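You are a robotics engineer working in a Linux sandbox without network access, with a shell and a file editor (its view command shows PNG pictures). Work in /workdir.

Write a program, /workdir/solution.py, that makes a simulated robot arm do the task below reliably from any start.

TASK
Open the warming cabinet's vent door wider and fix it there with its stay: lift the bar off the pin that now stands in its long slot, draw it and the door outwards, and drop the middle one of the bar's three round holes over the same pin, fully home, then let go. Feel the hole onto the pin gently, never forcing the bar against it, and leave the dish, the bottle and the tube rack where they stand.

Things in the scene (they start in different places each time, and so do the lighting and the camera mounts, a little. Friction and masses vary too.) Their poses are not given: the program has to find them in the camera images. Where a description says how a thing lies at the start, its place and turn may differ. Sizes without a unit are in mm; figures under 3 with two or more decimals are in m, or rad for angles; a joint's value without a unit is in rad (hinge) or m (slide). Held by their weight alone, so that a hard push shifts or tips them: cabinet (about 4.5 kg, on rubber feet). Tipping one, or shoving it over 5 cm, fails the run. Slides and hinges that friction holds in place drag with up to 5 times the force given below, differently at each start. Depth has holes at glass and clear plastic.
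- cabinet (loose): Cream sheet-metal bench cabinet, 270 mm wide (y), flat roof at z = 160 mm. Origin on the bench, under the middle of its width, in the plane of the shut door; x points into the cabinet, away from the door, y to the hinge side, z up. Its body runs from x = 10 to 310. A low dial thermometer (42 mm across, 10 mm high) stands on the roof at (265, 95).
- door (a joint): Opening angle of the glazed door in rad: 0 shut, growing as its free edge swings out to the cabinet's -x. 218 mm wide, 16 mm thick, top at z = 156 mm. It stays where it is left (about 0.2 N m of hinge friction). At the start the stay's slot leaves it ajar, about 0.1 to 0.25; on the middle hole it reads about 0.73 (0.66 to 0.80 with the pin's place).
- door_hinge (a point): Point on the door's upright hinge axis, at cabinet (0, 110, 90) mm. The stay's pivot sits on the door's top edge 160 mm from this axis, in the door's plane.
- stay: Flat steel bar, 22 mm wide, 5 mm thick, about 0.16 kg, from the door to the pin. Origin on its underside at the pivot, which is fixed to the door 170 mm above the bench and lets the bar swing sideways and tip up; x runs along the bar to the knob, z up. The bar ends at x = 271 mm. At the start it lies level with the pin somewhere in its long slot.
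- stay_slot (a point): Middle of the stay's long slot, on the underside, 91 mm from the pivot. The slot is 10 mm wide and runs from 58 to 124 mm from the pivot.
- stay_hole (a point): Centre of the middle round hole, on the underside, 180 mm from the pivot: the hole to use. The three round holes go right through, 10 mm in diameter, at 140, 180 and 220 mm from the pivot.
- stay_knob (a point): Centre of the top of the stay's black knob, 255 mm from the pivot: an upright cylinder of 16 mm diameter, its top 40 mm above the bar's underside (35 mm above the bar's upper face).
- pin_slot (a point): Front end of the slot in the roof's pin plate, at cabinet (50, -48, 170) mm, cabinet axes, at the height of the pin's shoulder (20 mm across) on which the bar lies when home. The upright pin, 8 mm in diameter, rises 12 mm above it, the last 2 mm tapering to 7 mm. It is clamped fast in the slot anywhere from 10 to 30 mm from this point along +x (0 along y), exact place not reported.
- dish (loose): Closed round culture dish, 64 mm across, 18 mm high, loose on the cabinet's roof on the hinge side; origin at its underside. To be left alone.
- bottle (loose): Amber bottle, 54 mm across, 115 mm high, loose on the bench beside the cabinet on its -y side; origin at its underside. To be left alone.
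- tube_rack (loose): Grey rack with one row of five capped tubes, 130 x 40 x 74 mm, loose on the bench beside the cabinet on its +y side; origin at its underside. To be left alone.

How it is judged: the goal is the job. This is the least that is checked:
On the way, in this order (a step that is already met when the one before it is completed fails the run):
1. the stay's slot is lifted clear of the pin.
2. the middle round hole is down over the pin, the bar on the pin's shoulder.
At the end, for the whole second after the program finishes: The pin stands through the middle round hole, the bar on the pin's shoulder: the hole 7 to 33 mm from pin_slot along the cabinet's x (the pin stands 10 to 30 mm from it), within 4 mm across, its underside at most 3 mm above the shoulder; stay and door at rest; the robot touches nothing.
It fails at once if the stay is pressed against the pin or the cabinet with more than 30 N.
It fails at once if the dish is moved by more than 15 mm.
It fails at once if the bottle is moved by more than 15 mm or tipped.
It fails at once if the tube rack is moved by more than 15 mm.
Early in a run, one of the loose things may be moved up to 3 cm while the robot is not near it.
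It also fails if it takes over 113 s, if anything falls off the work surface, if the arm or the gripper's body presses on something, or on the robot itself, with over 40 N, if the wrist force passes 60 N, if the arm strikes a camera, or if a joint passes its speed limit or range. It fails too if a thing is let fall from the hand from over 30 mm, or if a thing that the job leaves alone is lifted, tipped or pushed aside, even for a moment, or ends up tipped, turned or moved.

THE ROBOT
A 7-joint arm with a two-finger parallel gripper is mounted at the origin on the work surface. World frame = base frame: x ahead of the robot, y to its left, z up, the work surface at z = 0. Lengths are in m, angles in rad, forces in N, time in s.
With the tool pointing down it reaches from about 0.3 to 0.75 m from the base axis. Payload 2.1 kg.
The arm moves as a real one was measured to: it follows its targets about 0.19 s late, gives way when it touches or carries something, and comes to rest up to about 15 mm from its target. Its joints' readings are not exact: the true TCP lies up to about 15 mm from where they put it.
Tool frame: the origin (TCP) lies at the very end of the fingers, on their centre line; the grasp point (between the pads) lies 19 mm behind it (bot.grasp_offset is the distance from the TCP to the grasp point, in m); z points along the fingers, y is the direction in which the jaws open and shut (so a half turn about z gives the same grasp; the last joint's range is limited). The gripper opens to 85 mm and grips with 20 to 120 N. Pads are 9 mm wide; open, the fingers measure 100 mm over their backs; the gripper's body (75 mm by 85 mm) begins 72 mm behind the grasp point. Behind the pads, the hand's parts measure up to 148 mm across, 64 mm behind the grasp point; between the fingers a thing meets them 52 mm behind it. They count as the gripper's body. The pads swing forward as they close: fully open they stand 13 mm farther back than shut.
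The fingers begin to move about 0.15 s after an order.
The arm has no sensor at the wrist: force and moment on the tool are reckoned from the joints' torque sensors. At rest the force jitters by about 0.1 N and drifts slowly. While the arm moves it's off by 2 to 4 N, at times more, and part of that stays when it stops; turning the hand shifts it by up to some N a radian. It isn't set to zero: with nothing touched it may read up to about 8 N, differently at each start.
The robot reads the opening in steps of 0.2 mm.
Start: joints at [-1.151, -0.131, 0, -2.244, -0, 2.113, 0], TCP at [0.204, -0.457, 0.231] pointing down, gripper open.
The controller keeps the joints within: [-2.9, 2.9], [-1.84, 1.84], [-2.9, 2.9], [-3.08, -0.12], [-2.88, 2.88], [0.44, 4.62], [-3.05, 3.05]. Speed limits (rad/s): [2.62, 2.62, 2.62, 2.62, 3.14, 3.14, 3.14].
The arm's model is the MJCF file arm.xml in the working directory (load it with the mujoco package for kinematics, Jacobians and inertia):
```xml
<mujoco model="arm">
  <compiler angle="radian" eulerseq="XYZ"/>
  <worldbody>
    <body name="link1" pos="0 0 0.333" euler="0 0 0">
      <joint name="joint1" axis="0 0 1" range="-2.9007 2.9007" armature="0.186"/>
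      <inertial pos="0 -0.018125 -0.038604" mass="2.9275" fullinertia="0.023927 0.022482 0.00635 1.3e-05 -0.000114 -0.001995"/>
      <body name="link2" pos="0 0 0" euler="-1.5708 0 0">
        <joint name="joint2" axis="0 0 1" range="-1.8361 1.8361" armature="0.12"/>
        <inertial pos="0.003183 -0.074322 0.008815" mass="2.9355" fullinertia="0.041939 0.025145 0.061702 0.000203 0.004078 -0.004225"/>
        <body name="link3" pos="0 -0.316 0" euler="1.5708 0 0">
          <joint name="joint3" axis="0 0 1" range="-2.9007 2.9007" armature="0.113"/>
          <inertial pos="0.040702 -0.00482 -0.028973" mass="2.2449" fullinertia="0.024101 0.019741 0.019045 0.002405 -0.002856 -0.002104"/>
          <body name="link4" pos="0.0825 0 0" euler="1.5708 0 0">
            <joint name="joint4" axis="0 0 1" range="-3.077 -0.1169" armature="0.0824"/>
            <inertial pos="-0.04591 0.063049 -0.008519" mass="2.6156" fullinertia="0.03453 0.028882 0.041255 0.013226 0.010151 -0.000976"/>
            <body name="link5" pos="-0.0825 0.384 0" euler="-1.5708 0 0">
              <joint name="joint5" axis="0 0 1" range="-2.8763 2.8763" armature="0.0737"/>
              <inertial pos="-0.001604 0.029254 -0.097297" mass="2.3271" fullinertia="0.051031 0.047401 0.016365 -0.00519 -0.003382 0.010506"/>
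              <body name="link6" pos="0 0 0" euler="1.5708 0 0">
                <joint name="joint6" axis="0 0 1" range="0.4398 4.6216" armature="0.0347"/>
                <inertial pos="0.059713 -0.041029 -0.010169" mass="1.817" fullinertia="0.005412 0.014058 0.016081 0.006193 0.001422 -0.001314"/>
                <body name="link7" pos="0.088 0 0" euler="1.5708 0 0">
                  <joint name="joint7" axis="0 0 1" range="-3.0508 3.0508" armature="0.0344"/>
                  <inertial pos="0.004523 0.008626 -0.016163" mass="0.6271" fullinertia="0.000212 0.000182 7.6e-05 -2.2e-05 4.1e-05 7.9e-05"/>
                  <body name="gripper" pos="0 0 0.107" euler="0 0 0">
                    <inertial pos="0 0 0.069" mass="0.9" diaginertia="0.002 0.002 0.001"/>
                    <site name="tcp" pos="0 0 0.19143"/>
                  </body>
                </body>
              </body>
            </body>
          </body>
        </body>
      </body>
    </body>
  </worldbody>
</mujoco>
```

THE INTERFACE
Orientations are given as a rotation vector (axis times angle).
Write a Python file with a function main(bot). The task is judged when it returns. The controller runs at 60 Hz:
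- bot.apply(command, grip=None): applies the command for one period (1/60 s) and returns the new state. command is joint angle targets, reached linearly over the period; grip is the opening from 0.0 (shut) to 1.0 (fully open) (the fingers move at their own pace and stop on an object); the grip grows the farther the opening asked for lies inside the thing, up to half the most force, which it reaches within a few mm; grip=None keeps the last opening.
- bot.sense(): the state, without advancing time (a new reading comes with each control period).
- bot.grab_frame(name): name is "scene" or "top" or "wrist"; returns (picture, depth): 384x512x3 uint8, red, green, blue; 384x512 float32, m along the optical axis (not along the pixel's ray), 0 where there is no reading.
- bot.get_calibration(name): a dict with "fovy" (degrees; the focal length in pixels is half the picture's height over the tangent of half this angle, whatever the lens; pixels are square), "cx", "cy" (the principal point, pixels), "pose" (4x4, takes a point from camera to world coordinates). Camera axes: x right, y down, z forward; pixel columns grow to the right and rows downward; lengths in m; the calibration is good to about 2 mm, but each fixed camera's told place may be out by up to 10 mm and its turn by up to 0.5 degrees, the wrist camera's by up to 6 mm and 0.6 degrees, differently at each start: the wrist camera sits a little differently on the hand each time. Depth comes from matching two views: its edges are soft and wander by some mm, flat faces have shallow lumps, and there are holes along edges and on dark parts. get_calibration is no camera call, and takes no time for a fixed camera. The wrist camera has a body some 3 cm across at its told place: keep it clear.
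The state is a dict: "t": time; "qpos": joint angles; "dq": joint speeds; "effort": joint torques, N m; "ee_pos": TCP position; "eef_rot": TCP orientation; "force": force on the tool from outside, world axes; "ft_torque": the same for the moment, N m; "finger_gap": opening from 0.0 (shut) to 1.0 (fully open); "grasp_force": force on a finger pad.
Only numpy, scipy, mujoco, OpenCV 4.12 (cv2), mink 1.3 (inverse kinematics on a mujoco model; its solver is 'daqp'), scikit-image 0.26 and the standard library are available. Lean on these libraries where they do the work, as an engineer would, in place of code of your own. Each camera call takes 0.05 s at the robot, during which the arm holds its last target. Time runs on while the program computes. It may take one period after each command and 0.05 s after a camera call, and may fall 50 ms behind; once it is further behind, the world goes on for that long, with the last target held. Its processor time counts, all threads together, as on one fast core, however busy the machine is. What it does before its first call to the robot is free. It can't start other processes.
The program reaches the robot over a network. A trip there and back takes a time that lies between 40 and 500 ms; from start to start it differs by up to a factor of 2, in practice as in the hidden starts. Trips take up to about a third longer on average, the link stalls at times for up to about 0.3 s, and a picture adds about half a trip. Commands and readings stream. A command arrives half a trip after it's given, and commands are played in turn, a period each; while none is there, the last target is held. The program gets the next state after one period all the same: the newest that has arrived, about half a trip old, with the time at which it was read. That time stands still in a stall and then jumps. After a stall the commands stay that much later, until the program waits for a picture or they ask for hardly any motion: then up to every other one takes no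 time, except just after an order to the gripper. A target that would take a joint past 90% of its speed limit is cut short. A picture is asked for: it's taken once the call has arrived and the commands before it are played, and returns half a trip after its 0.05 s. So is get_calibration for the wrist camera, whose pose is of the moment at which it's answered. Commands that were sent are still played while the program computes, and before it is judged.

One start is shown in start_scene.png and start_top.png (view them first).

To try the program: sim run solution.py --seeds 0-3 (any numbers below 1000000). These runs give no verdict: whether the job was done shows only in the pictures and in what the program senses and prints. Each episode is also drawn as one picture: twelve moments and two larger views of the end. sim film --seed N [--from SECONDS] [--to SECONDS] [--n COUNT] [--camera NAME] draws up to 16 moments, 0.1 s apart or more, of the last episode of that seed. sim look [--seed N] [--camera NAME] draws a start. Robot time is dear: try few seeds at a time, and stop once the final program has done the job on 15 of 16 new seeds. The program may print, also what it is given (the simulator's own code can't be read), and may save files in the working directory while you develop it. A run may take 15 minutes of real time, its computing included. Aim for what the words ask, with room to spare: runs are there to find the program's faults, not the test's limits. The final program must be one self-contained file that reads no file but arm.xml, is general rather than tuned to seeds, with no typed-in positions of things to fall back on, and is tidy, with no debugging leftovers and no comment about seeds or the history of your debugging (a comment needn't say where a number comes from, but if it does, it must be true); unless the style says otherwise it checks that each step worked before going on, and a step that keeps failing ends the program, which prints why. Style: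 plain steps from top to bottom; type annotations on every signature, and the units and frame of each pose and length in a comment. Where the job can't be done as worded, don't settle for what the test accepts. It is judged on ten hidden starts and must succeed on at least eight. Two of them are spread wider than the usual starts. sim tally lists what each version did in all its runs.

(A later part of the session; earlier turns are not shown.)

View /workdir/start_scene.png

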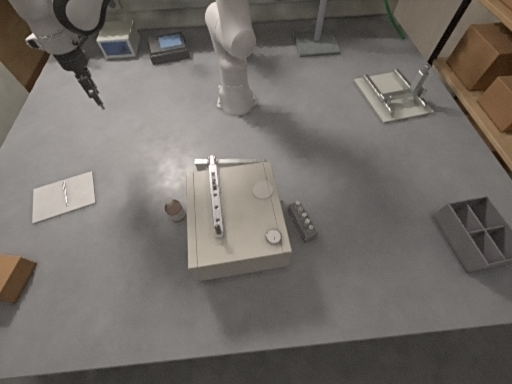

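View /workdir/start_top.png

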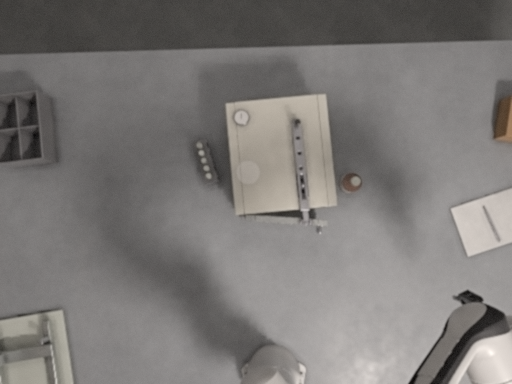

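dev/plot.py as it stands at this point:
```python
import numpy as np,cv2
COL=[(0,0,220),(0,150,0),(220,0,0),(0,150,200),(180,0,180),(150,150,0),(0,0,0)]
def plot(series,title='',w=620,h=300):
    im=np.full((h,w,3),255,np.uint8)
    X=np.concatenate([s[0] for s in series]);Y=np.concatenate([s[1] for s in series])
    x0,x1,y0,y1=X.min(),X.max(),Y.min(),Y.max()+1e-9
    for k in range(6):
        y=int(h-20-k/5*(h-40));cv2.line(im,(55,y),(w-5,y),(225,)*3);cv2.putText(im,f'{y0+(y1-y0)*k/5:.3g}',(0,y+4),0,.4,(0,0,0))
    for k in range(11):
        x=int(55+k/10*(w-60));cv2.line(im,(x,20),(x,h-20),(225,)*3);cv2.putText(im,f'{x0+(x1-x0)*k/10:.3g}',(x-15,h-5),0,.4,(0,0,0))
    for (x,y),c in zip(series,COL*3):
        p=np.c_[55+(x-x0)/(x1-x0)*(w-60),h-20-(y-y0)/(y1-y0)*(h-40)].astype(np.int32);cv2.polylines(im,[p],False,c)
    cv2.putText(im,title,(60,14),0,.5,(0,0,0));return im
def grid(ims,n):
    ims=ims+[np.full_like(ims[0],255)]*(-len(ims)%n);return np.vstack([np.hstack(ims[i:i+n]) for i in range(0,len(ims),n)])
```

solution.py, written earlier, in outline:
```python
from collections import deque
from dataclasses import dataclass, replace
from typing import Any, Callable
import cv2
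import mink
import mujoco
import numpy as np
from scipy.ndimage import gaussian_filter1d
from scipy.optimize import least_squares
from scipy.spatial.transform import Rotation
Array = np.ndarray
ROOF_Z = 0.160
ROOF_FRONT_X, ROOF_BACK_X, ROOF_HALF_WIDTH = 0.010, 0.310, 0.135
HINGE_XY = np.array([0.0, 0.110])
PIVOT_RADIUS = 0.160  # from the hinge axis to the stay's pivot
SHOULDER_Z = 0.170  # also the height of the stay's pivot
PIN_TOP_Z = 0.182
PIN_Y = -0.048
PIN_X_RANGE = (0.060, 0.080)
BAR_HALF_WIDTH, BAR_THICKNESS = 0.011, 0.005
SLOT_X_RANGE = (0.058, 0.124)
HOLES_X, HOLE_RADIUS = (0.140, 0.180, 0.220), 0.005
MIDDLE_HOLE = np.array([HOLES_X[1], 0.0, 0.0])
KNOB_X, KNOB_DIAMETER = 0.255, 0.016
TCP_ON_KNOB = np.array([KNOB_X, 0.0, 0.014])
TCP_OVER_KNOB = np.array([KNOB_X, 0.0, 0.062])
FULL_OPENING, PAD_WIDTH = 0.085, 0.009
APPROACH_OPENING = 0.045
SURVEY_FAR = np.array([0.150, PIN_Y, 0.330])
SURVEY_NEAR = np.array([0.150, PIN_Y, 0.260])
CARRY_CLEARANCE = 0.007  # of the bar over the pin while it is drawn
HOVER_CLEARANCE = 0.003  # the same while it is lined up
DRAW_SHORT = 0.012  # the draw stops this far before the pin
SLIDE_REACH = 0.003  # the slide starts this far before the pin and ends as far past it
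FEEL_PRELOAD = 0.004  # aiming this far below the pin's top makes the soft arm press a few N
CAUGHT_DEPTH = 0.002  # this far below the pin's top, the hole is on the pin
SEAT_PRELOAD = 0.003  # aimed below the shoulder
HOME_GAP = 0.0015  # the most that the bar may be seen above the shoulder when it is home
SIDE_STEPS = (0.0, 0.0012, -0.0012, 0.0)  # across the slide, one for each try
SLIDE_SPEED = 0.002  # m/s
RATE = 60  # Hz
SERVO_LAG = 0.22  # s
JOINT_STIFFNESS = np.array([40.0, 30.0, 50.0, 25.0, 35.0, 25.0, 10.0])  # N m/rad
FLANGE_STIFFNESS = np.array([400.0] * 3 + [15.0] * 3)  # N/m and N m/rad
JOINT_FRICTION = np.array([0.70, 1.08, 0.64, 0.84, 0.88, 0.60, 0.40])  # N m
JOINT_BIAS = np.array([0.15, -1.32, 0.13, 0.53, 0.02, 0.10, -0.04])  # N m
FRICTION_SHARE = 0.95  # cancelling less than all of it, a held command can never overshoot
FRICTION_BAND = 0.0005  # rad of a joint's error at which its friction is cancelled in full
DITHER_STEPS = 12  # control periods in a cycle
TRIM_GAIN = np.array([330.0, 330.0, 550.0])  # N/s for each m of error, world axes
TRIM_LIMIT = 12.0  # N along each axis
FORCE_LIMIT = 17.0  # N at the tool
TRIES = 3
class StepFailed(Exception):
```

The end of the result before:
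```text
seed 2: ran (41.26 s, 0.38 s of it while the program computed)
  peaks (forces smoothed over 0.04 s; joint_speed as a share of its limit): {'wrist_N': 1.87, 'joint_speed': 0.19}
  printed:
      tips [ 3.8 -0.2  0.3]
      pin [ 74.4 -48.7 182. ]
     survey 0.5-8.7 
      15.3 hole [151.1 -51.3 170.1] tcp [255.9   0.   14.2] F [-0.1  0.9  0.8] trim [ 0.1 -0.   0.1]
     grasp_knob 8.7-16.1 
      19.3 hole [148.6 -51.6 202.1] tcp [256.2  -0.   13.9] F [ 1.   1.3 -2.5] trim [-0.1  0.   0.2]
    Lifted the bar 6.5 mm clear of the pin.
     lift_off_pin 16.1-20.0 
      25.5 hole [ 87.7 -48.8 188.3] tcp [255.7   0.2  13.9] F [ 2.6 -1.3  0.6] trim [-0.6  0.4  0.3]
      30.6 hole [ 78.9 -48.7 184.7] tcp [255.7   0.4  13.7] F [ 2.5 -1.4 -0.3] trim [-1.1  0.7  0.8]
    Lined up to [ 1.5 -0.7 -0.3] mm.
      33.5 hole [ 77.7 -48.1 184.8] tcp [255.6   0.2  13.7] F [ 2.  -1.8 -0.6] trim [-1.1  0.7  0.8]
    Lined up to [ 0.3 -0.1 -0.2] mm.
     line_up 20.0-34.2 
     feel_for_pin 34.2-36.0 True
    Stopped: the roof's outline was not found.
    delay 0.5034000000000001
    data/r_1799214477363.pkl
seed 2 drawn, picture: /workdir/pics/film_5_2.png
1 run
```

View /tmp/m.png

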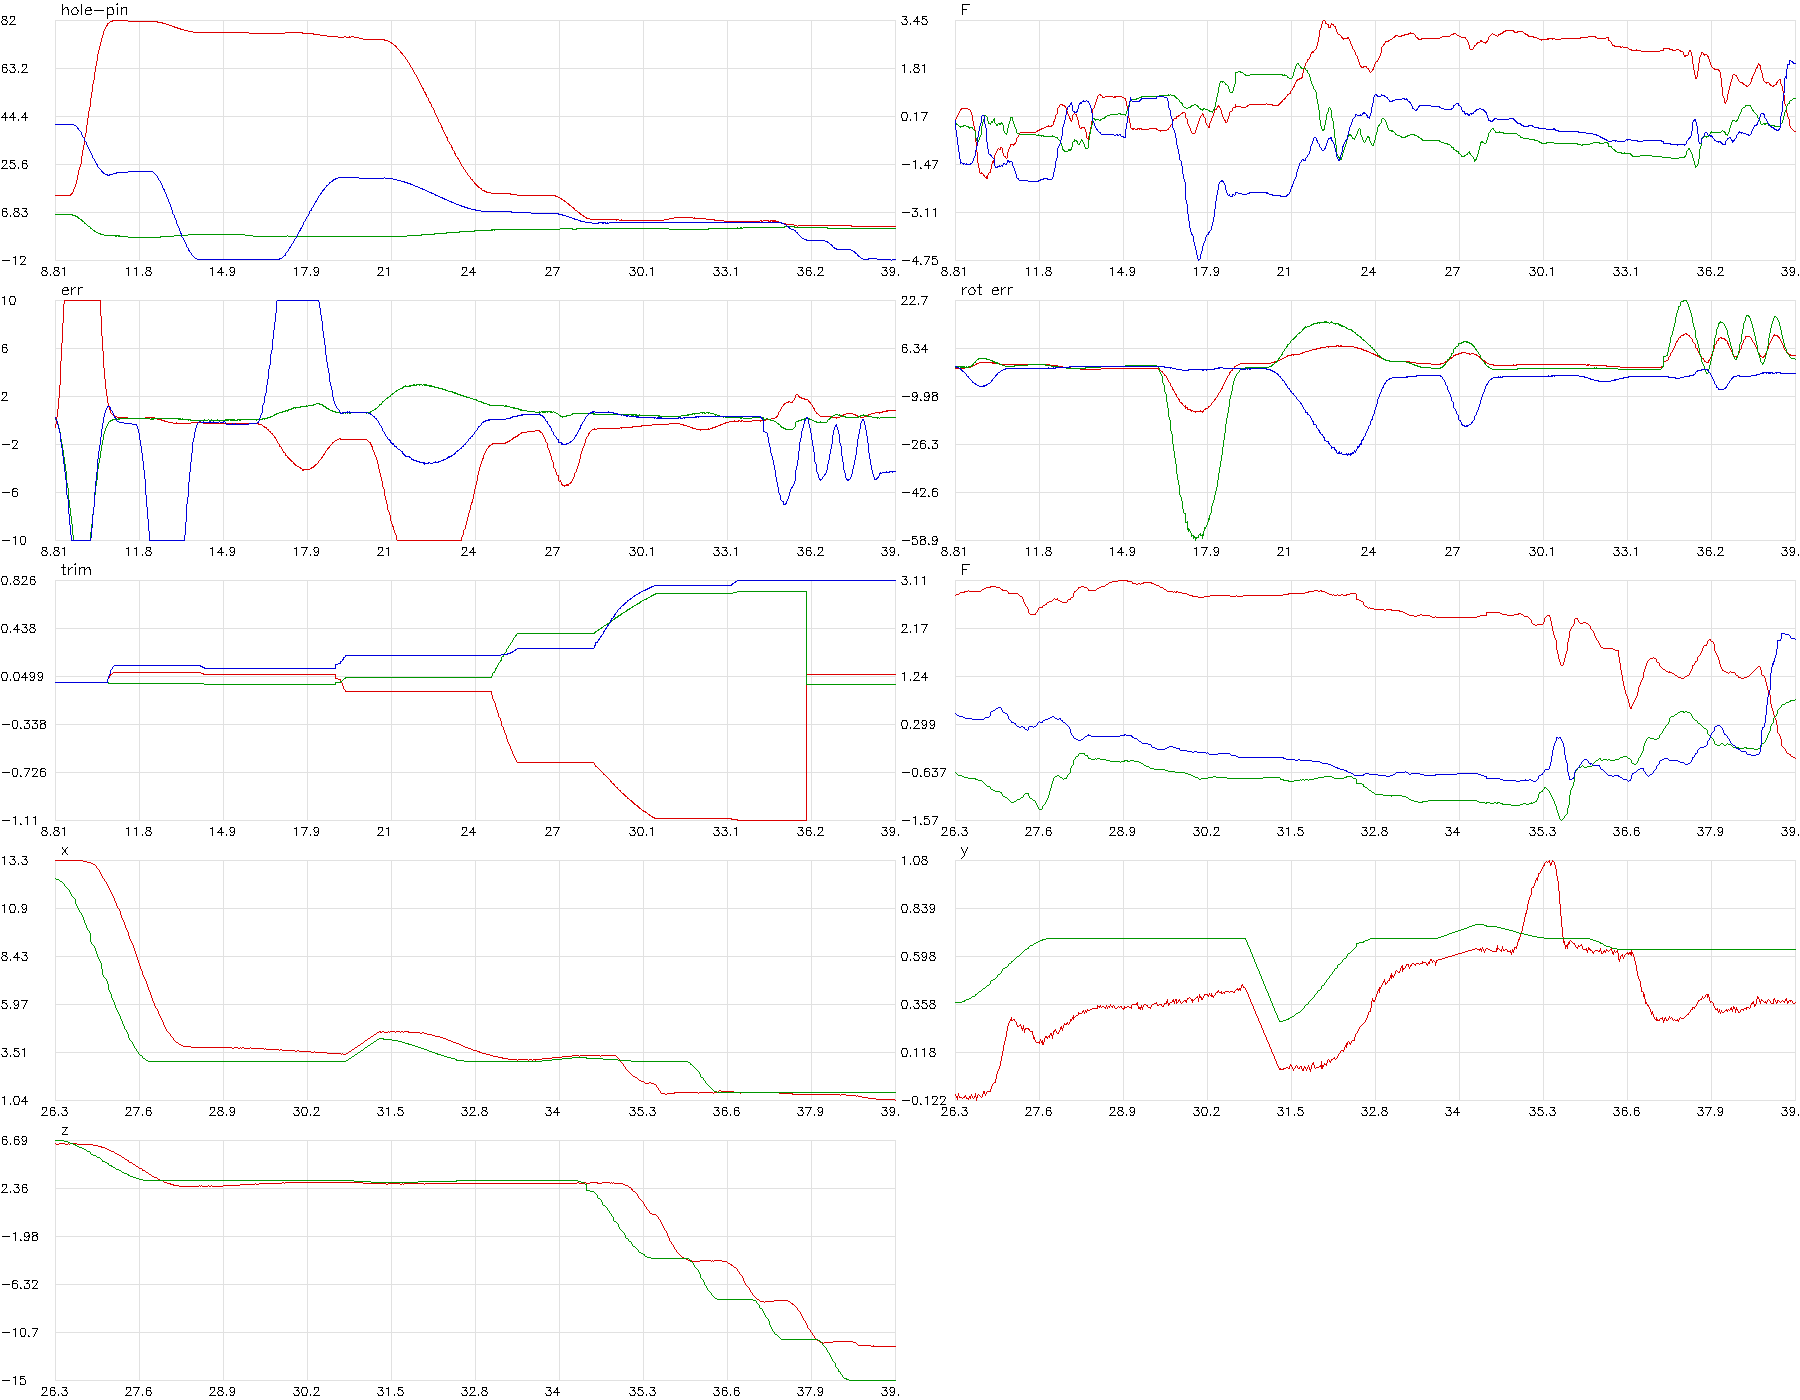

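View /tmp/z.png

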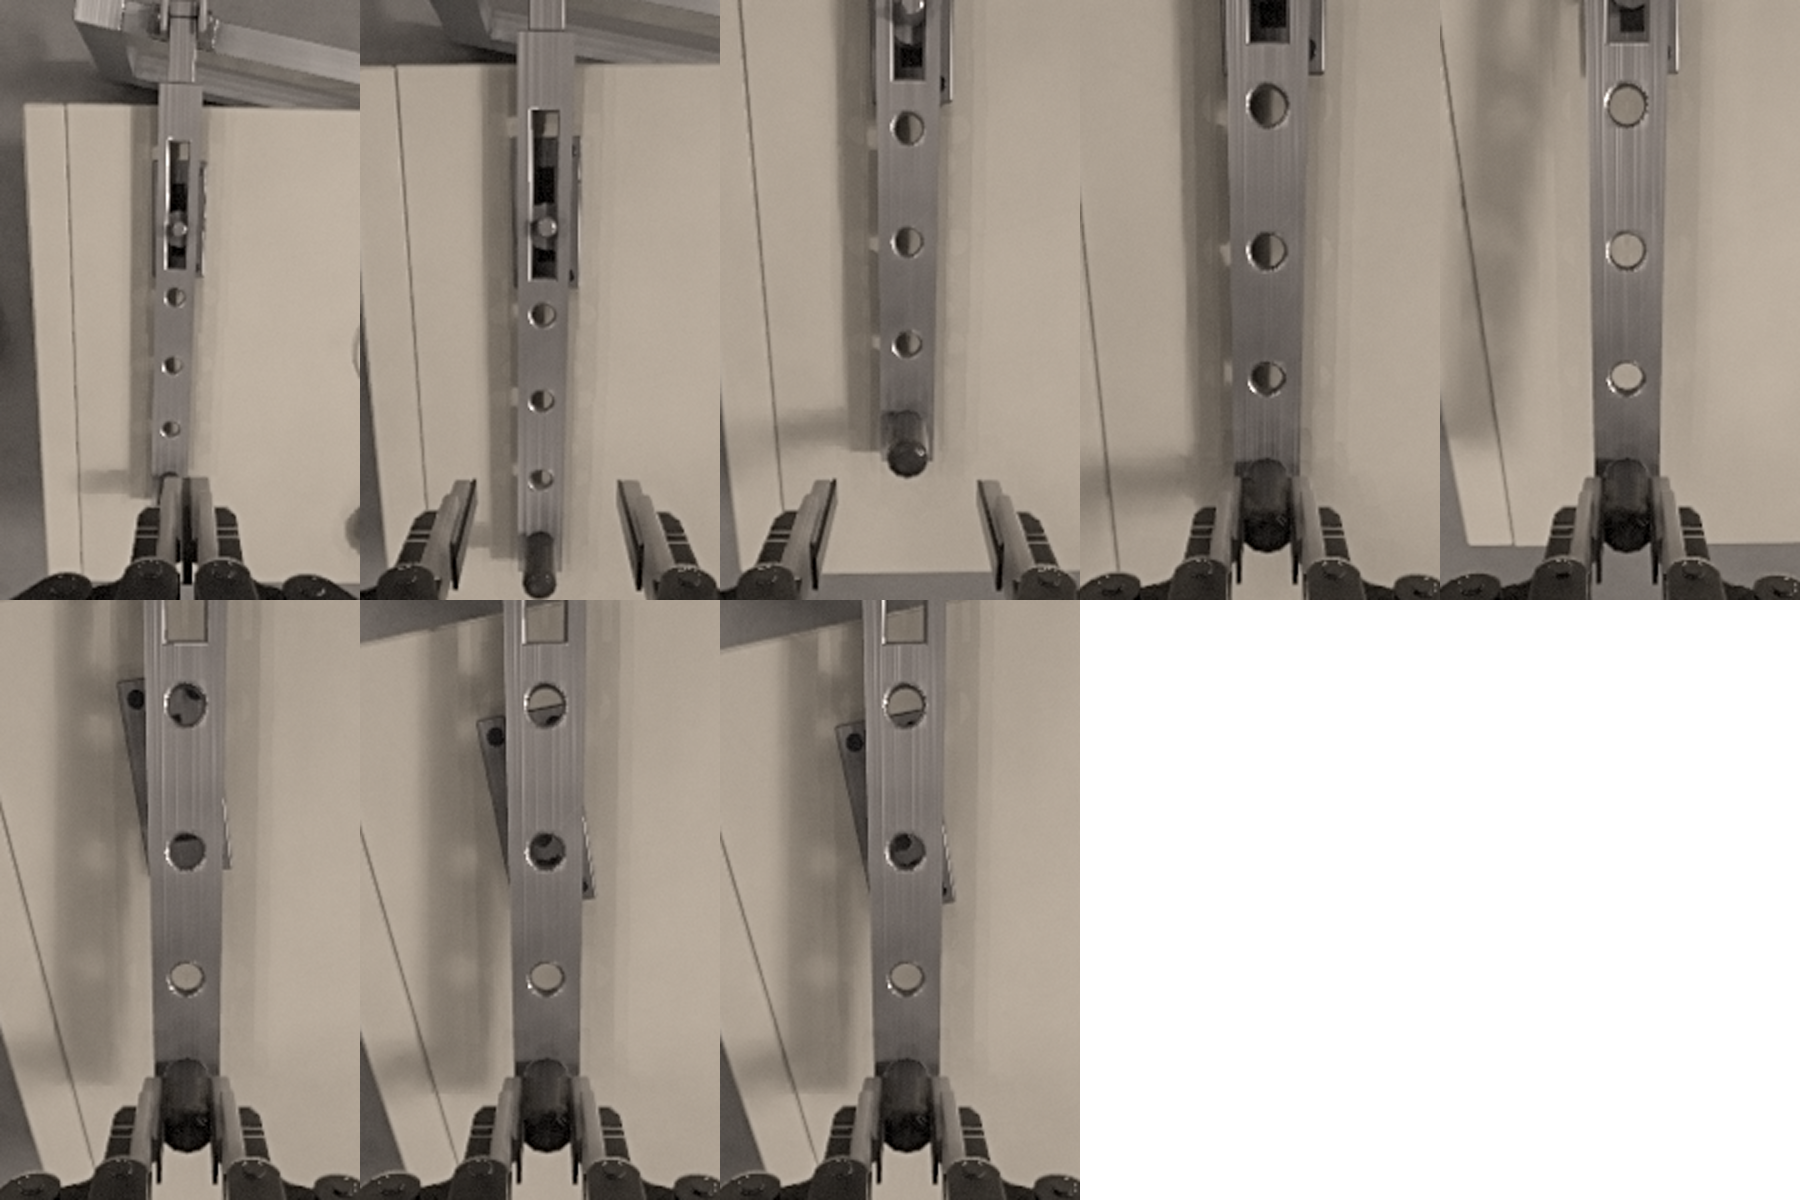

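```bash
cd /workdir; cat > dev/ov.py <<'E'
import pickle,glob,sys;sys.path[:0]=['.','dev']
from solution import *;from plot import *
f=sys.argv[1] if len(sys.argv)>1 and sys.argv[1]!='-' else sorted(glob.glob('data/r_*'))[-1]
D=pickle.load(open(f,'rb'));ims=[]
for v,g,c,st in D['shots']:
    im=v.colour[...,::-1].copy();o=roof_outline()
    c=g if c is None else c
    p=to_local(v.pose,to_parent(c,np.c_[o[:,:2],np.full(len(o),ROOF_Z)]));u=p[:,:2]/p[:,2:]*v.focal+v.centre
    for a in u:cv2.circle(im,tuple(np.round(a).astype(int).tolist()),0,(0,0,255))
    ims.append(im)
    try:
        c2,v2=fit_cabinet(v,c,False);print((c2[:3,3]*1e3).round(1),v2.depth.max()/v.depth.max())
    except Exception as e:print(e)
cv2.imwrite('/tmp/m.png',grid(ims,4))
E
python dev/ov.py
```

View /tmp/m.png

View /workdir/pics/film_5_2.png

```text
[ 457.9 -140.5   -0.6] 1.0105507080827494
[ 4.539e+02 -1.386e+02  3.000e-01] 1.0112733953347297
[ 455.  -138.2   -0.5] 1.012461279105189
[ 4.548e+02 -1.374e+02 -4.000e-01] 1.0140705411979067
[ 4.557e+02 -1.370e+02  2.000e-01] 1.013122997066898
[ 455.8 -137.     0.6] 1.0128742795380554
[ 454.8 -136.     1. ] 1.0115118550912499
[ 454.8 -136.2    1. ] 1.0114524357629695
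```

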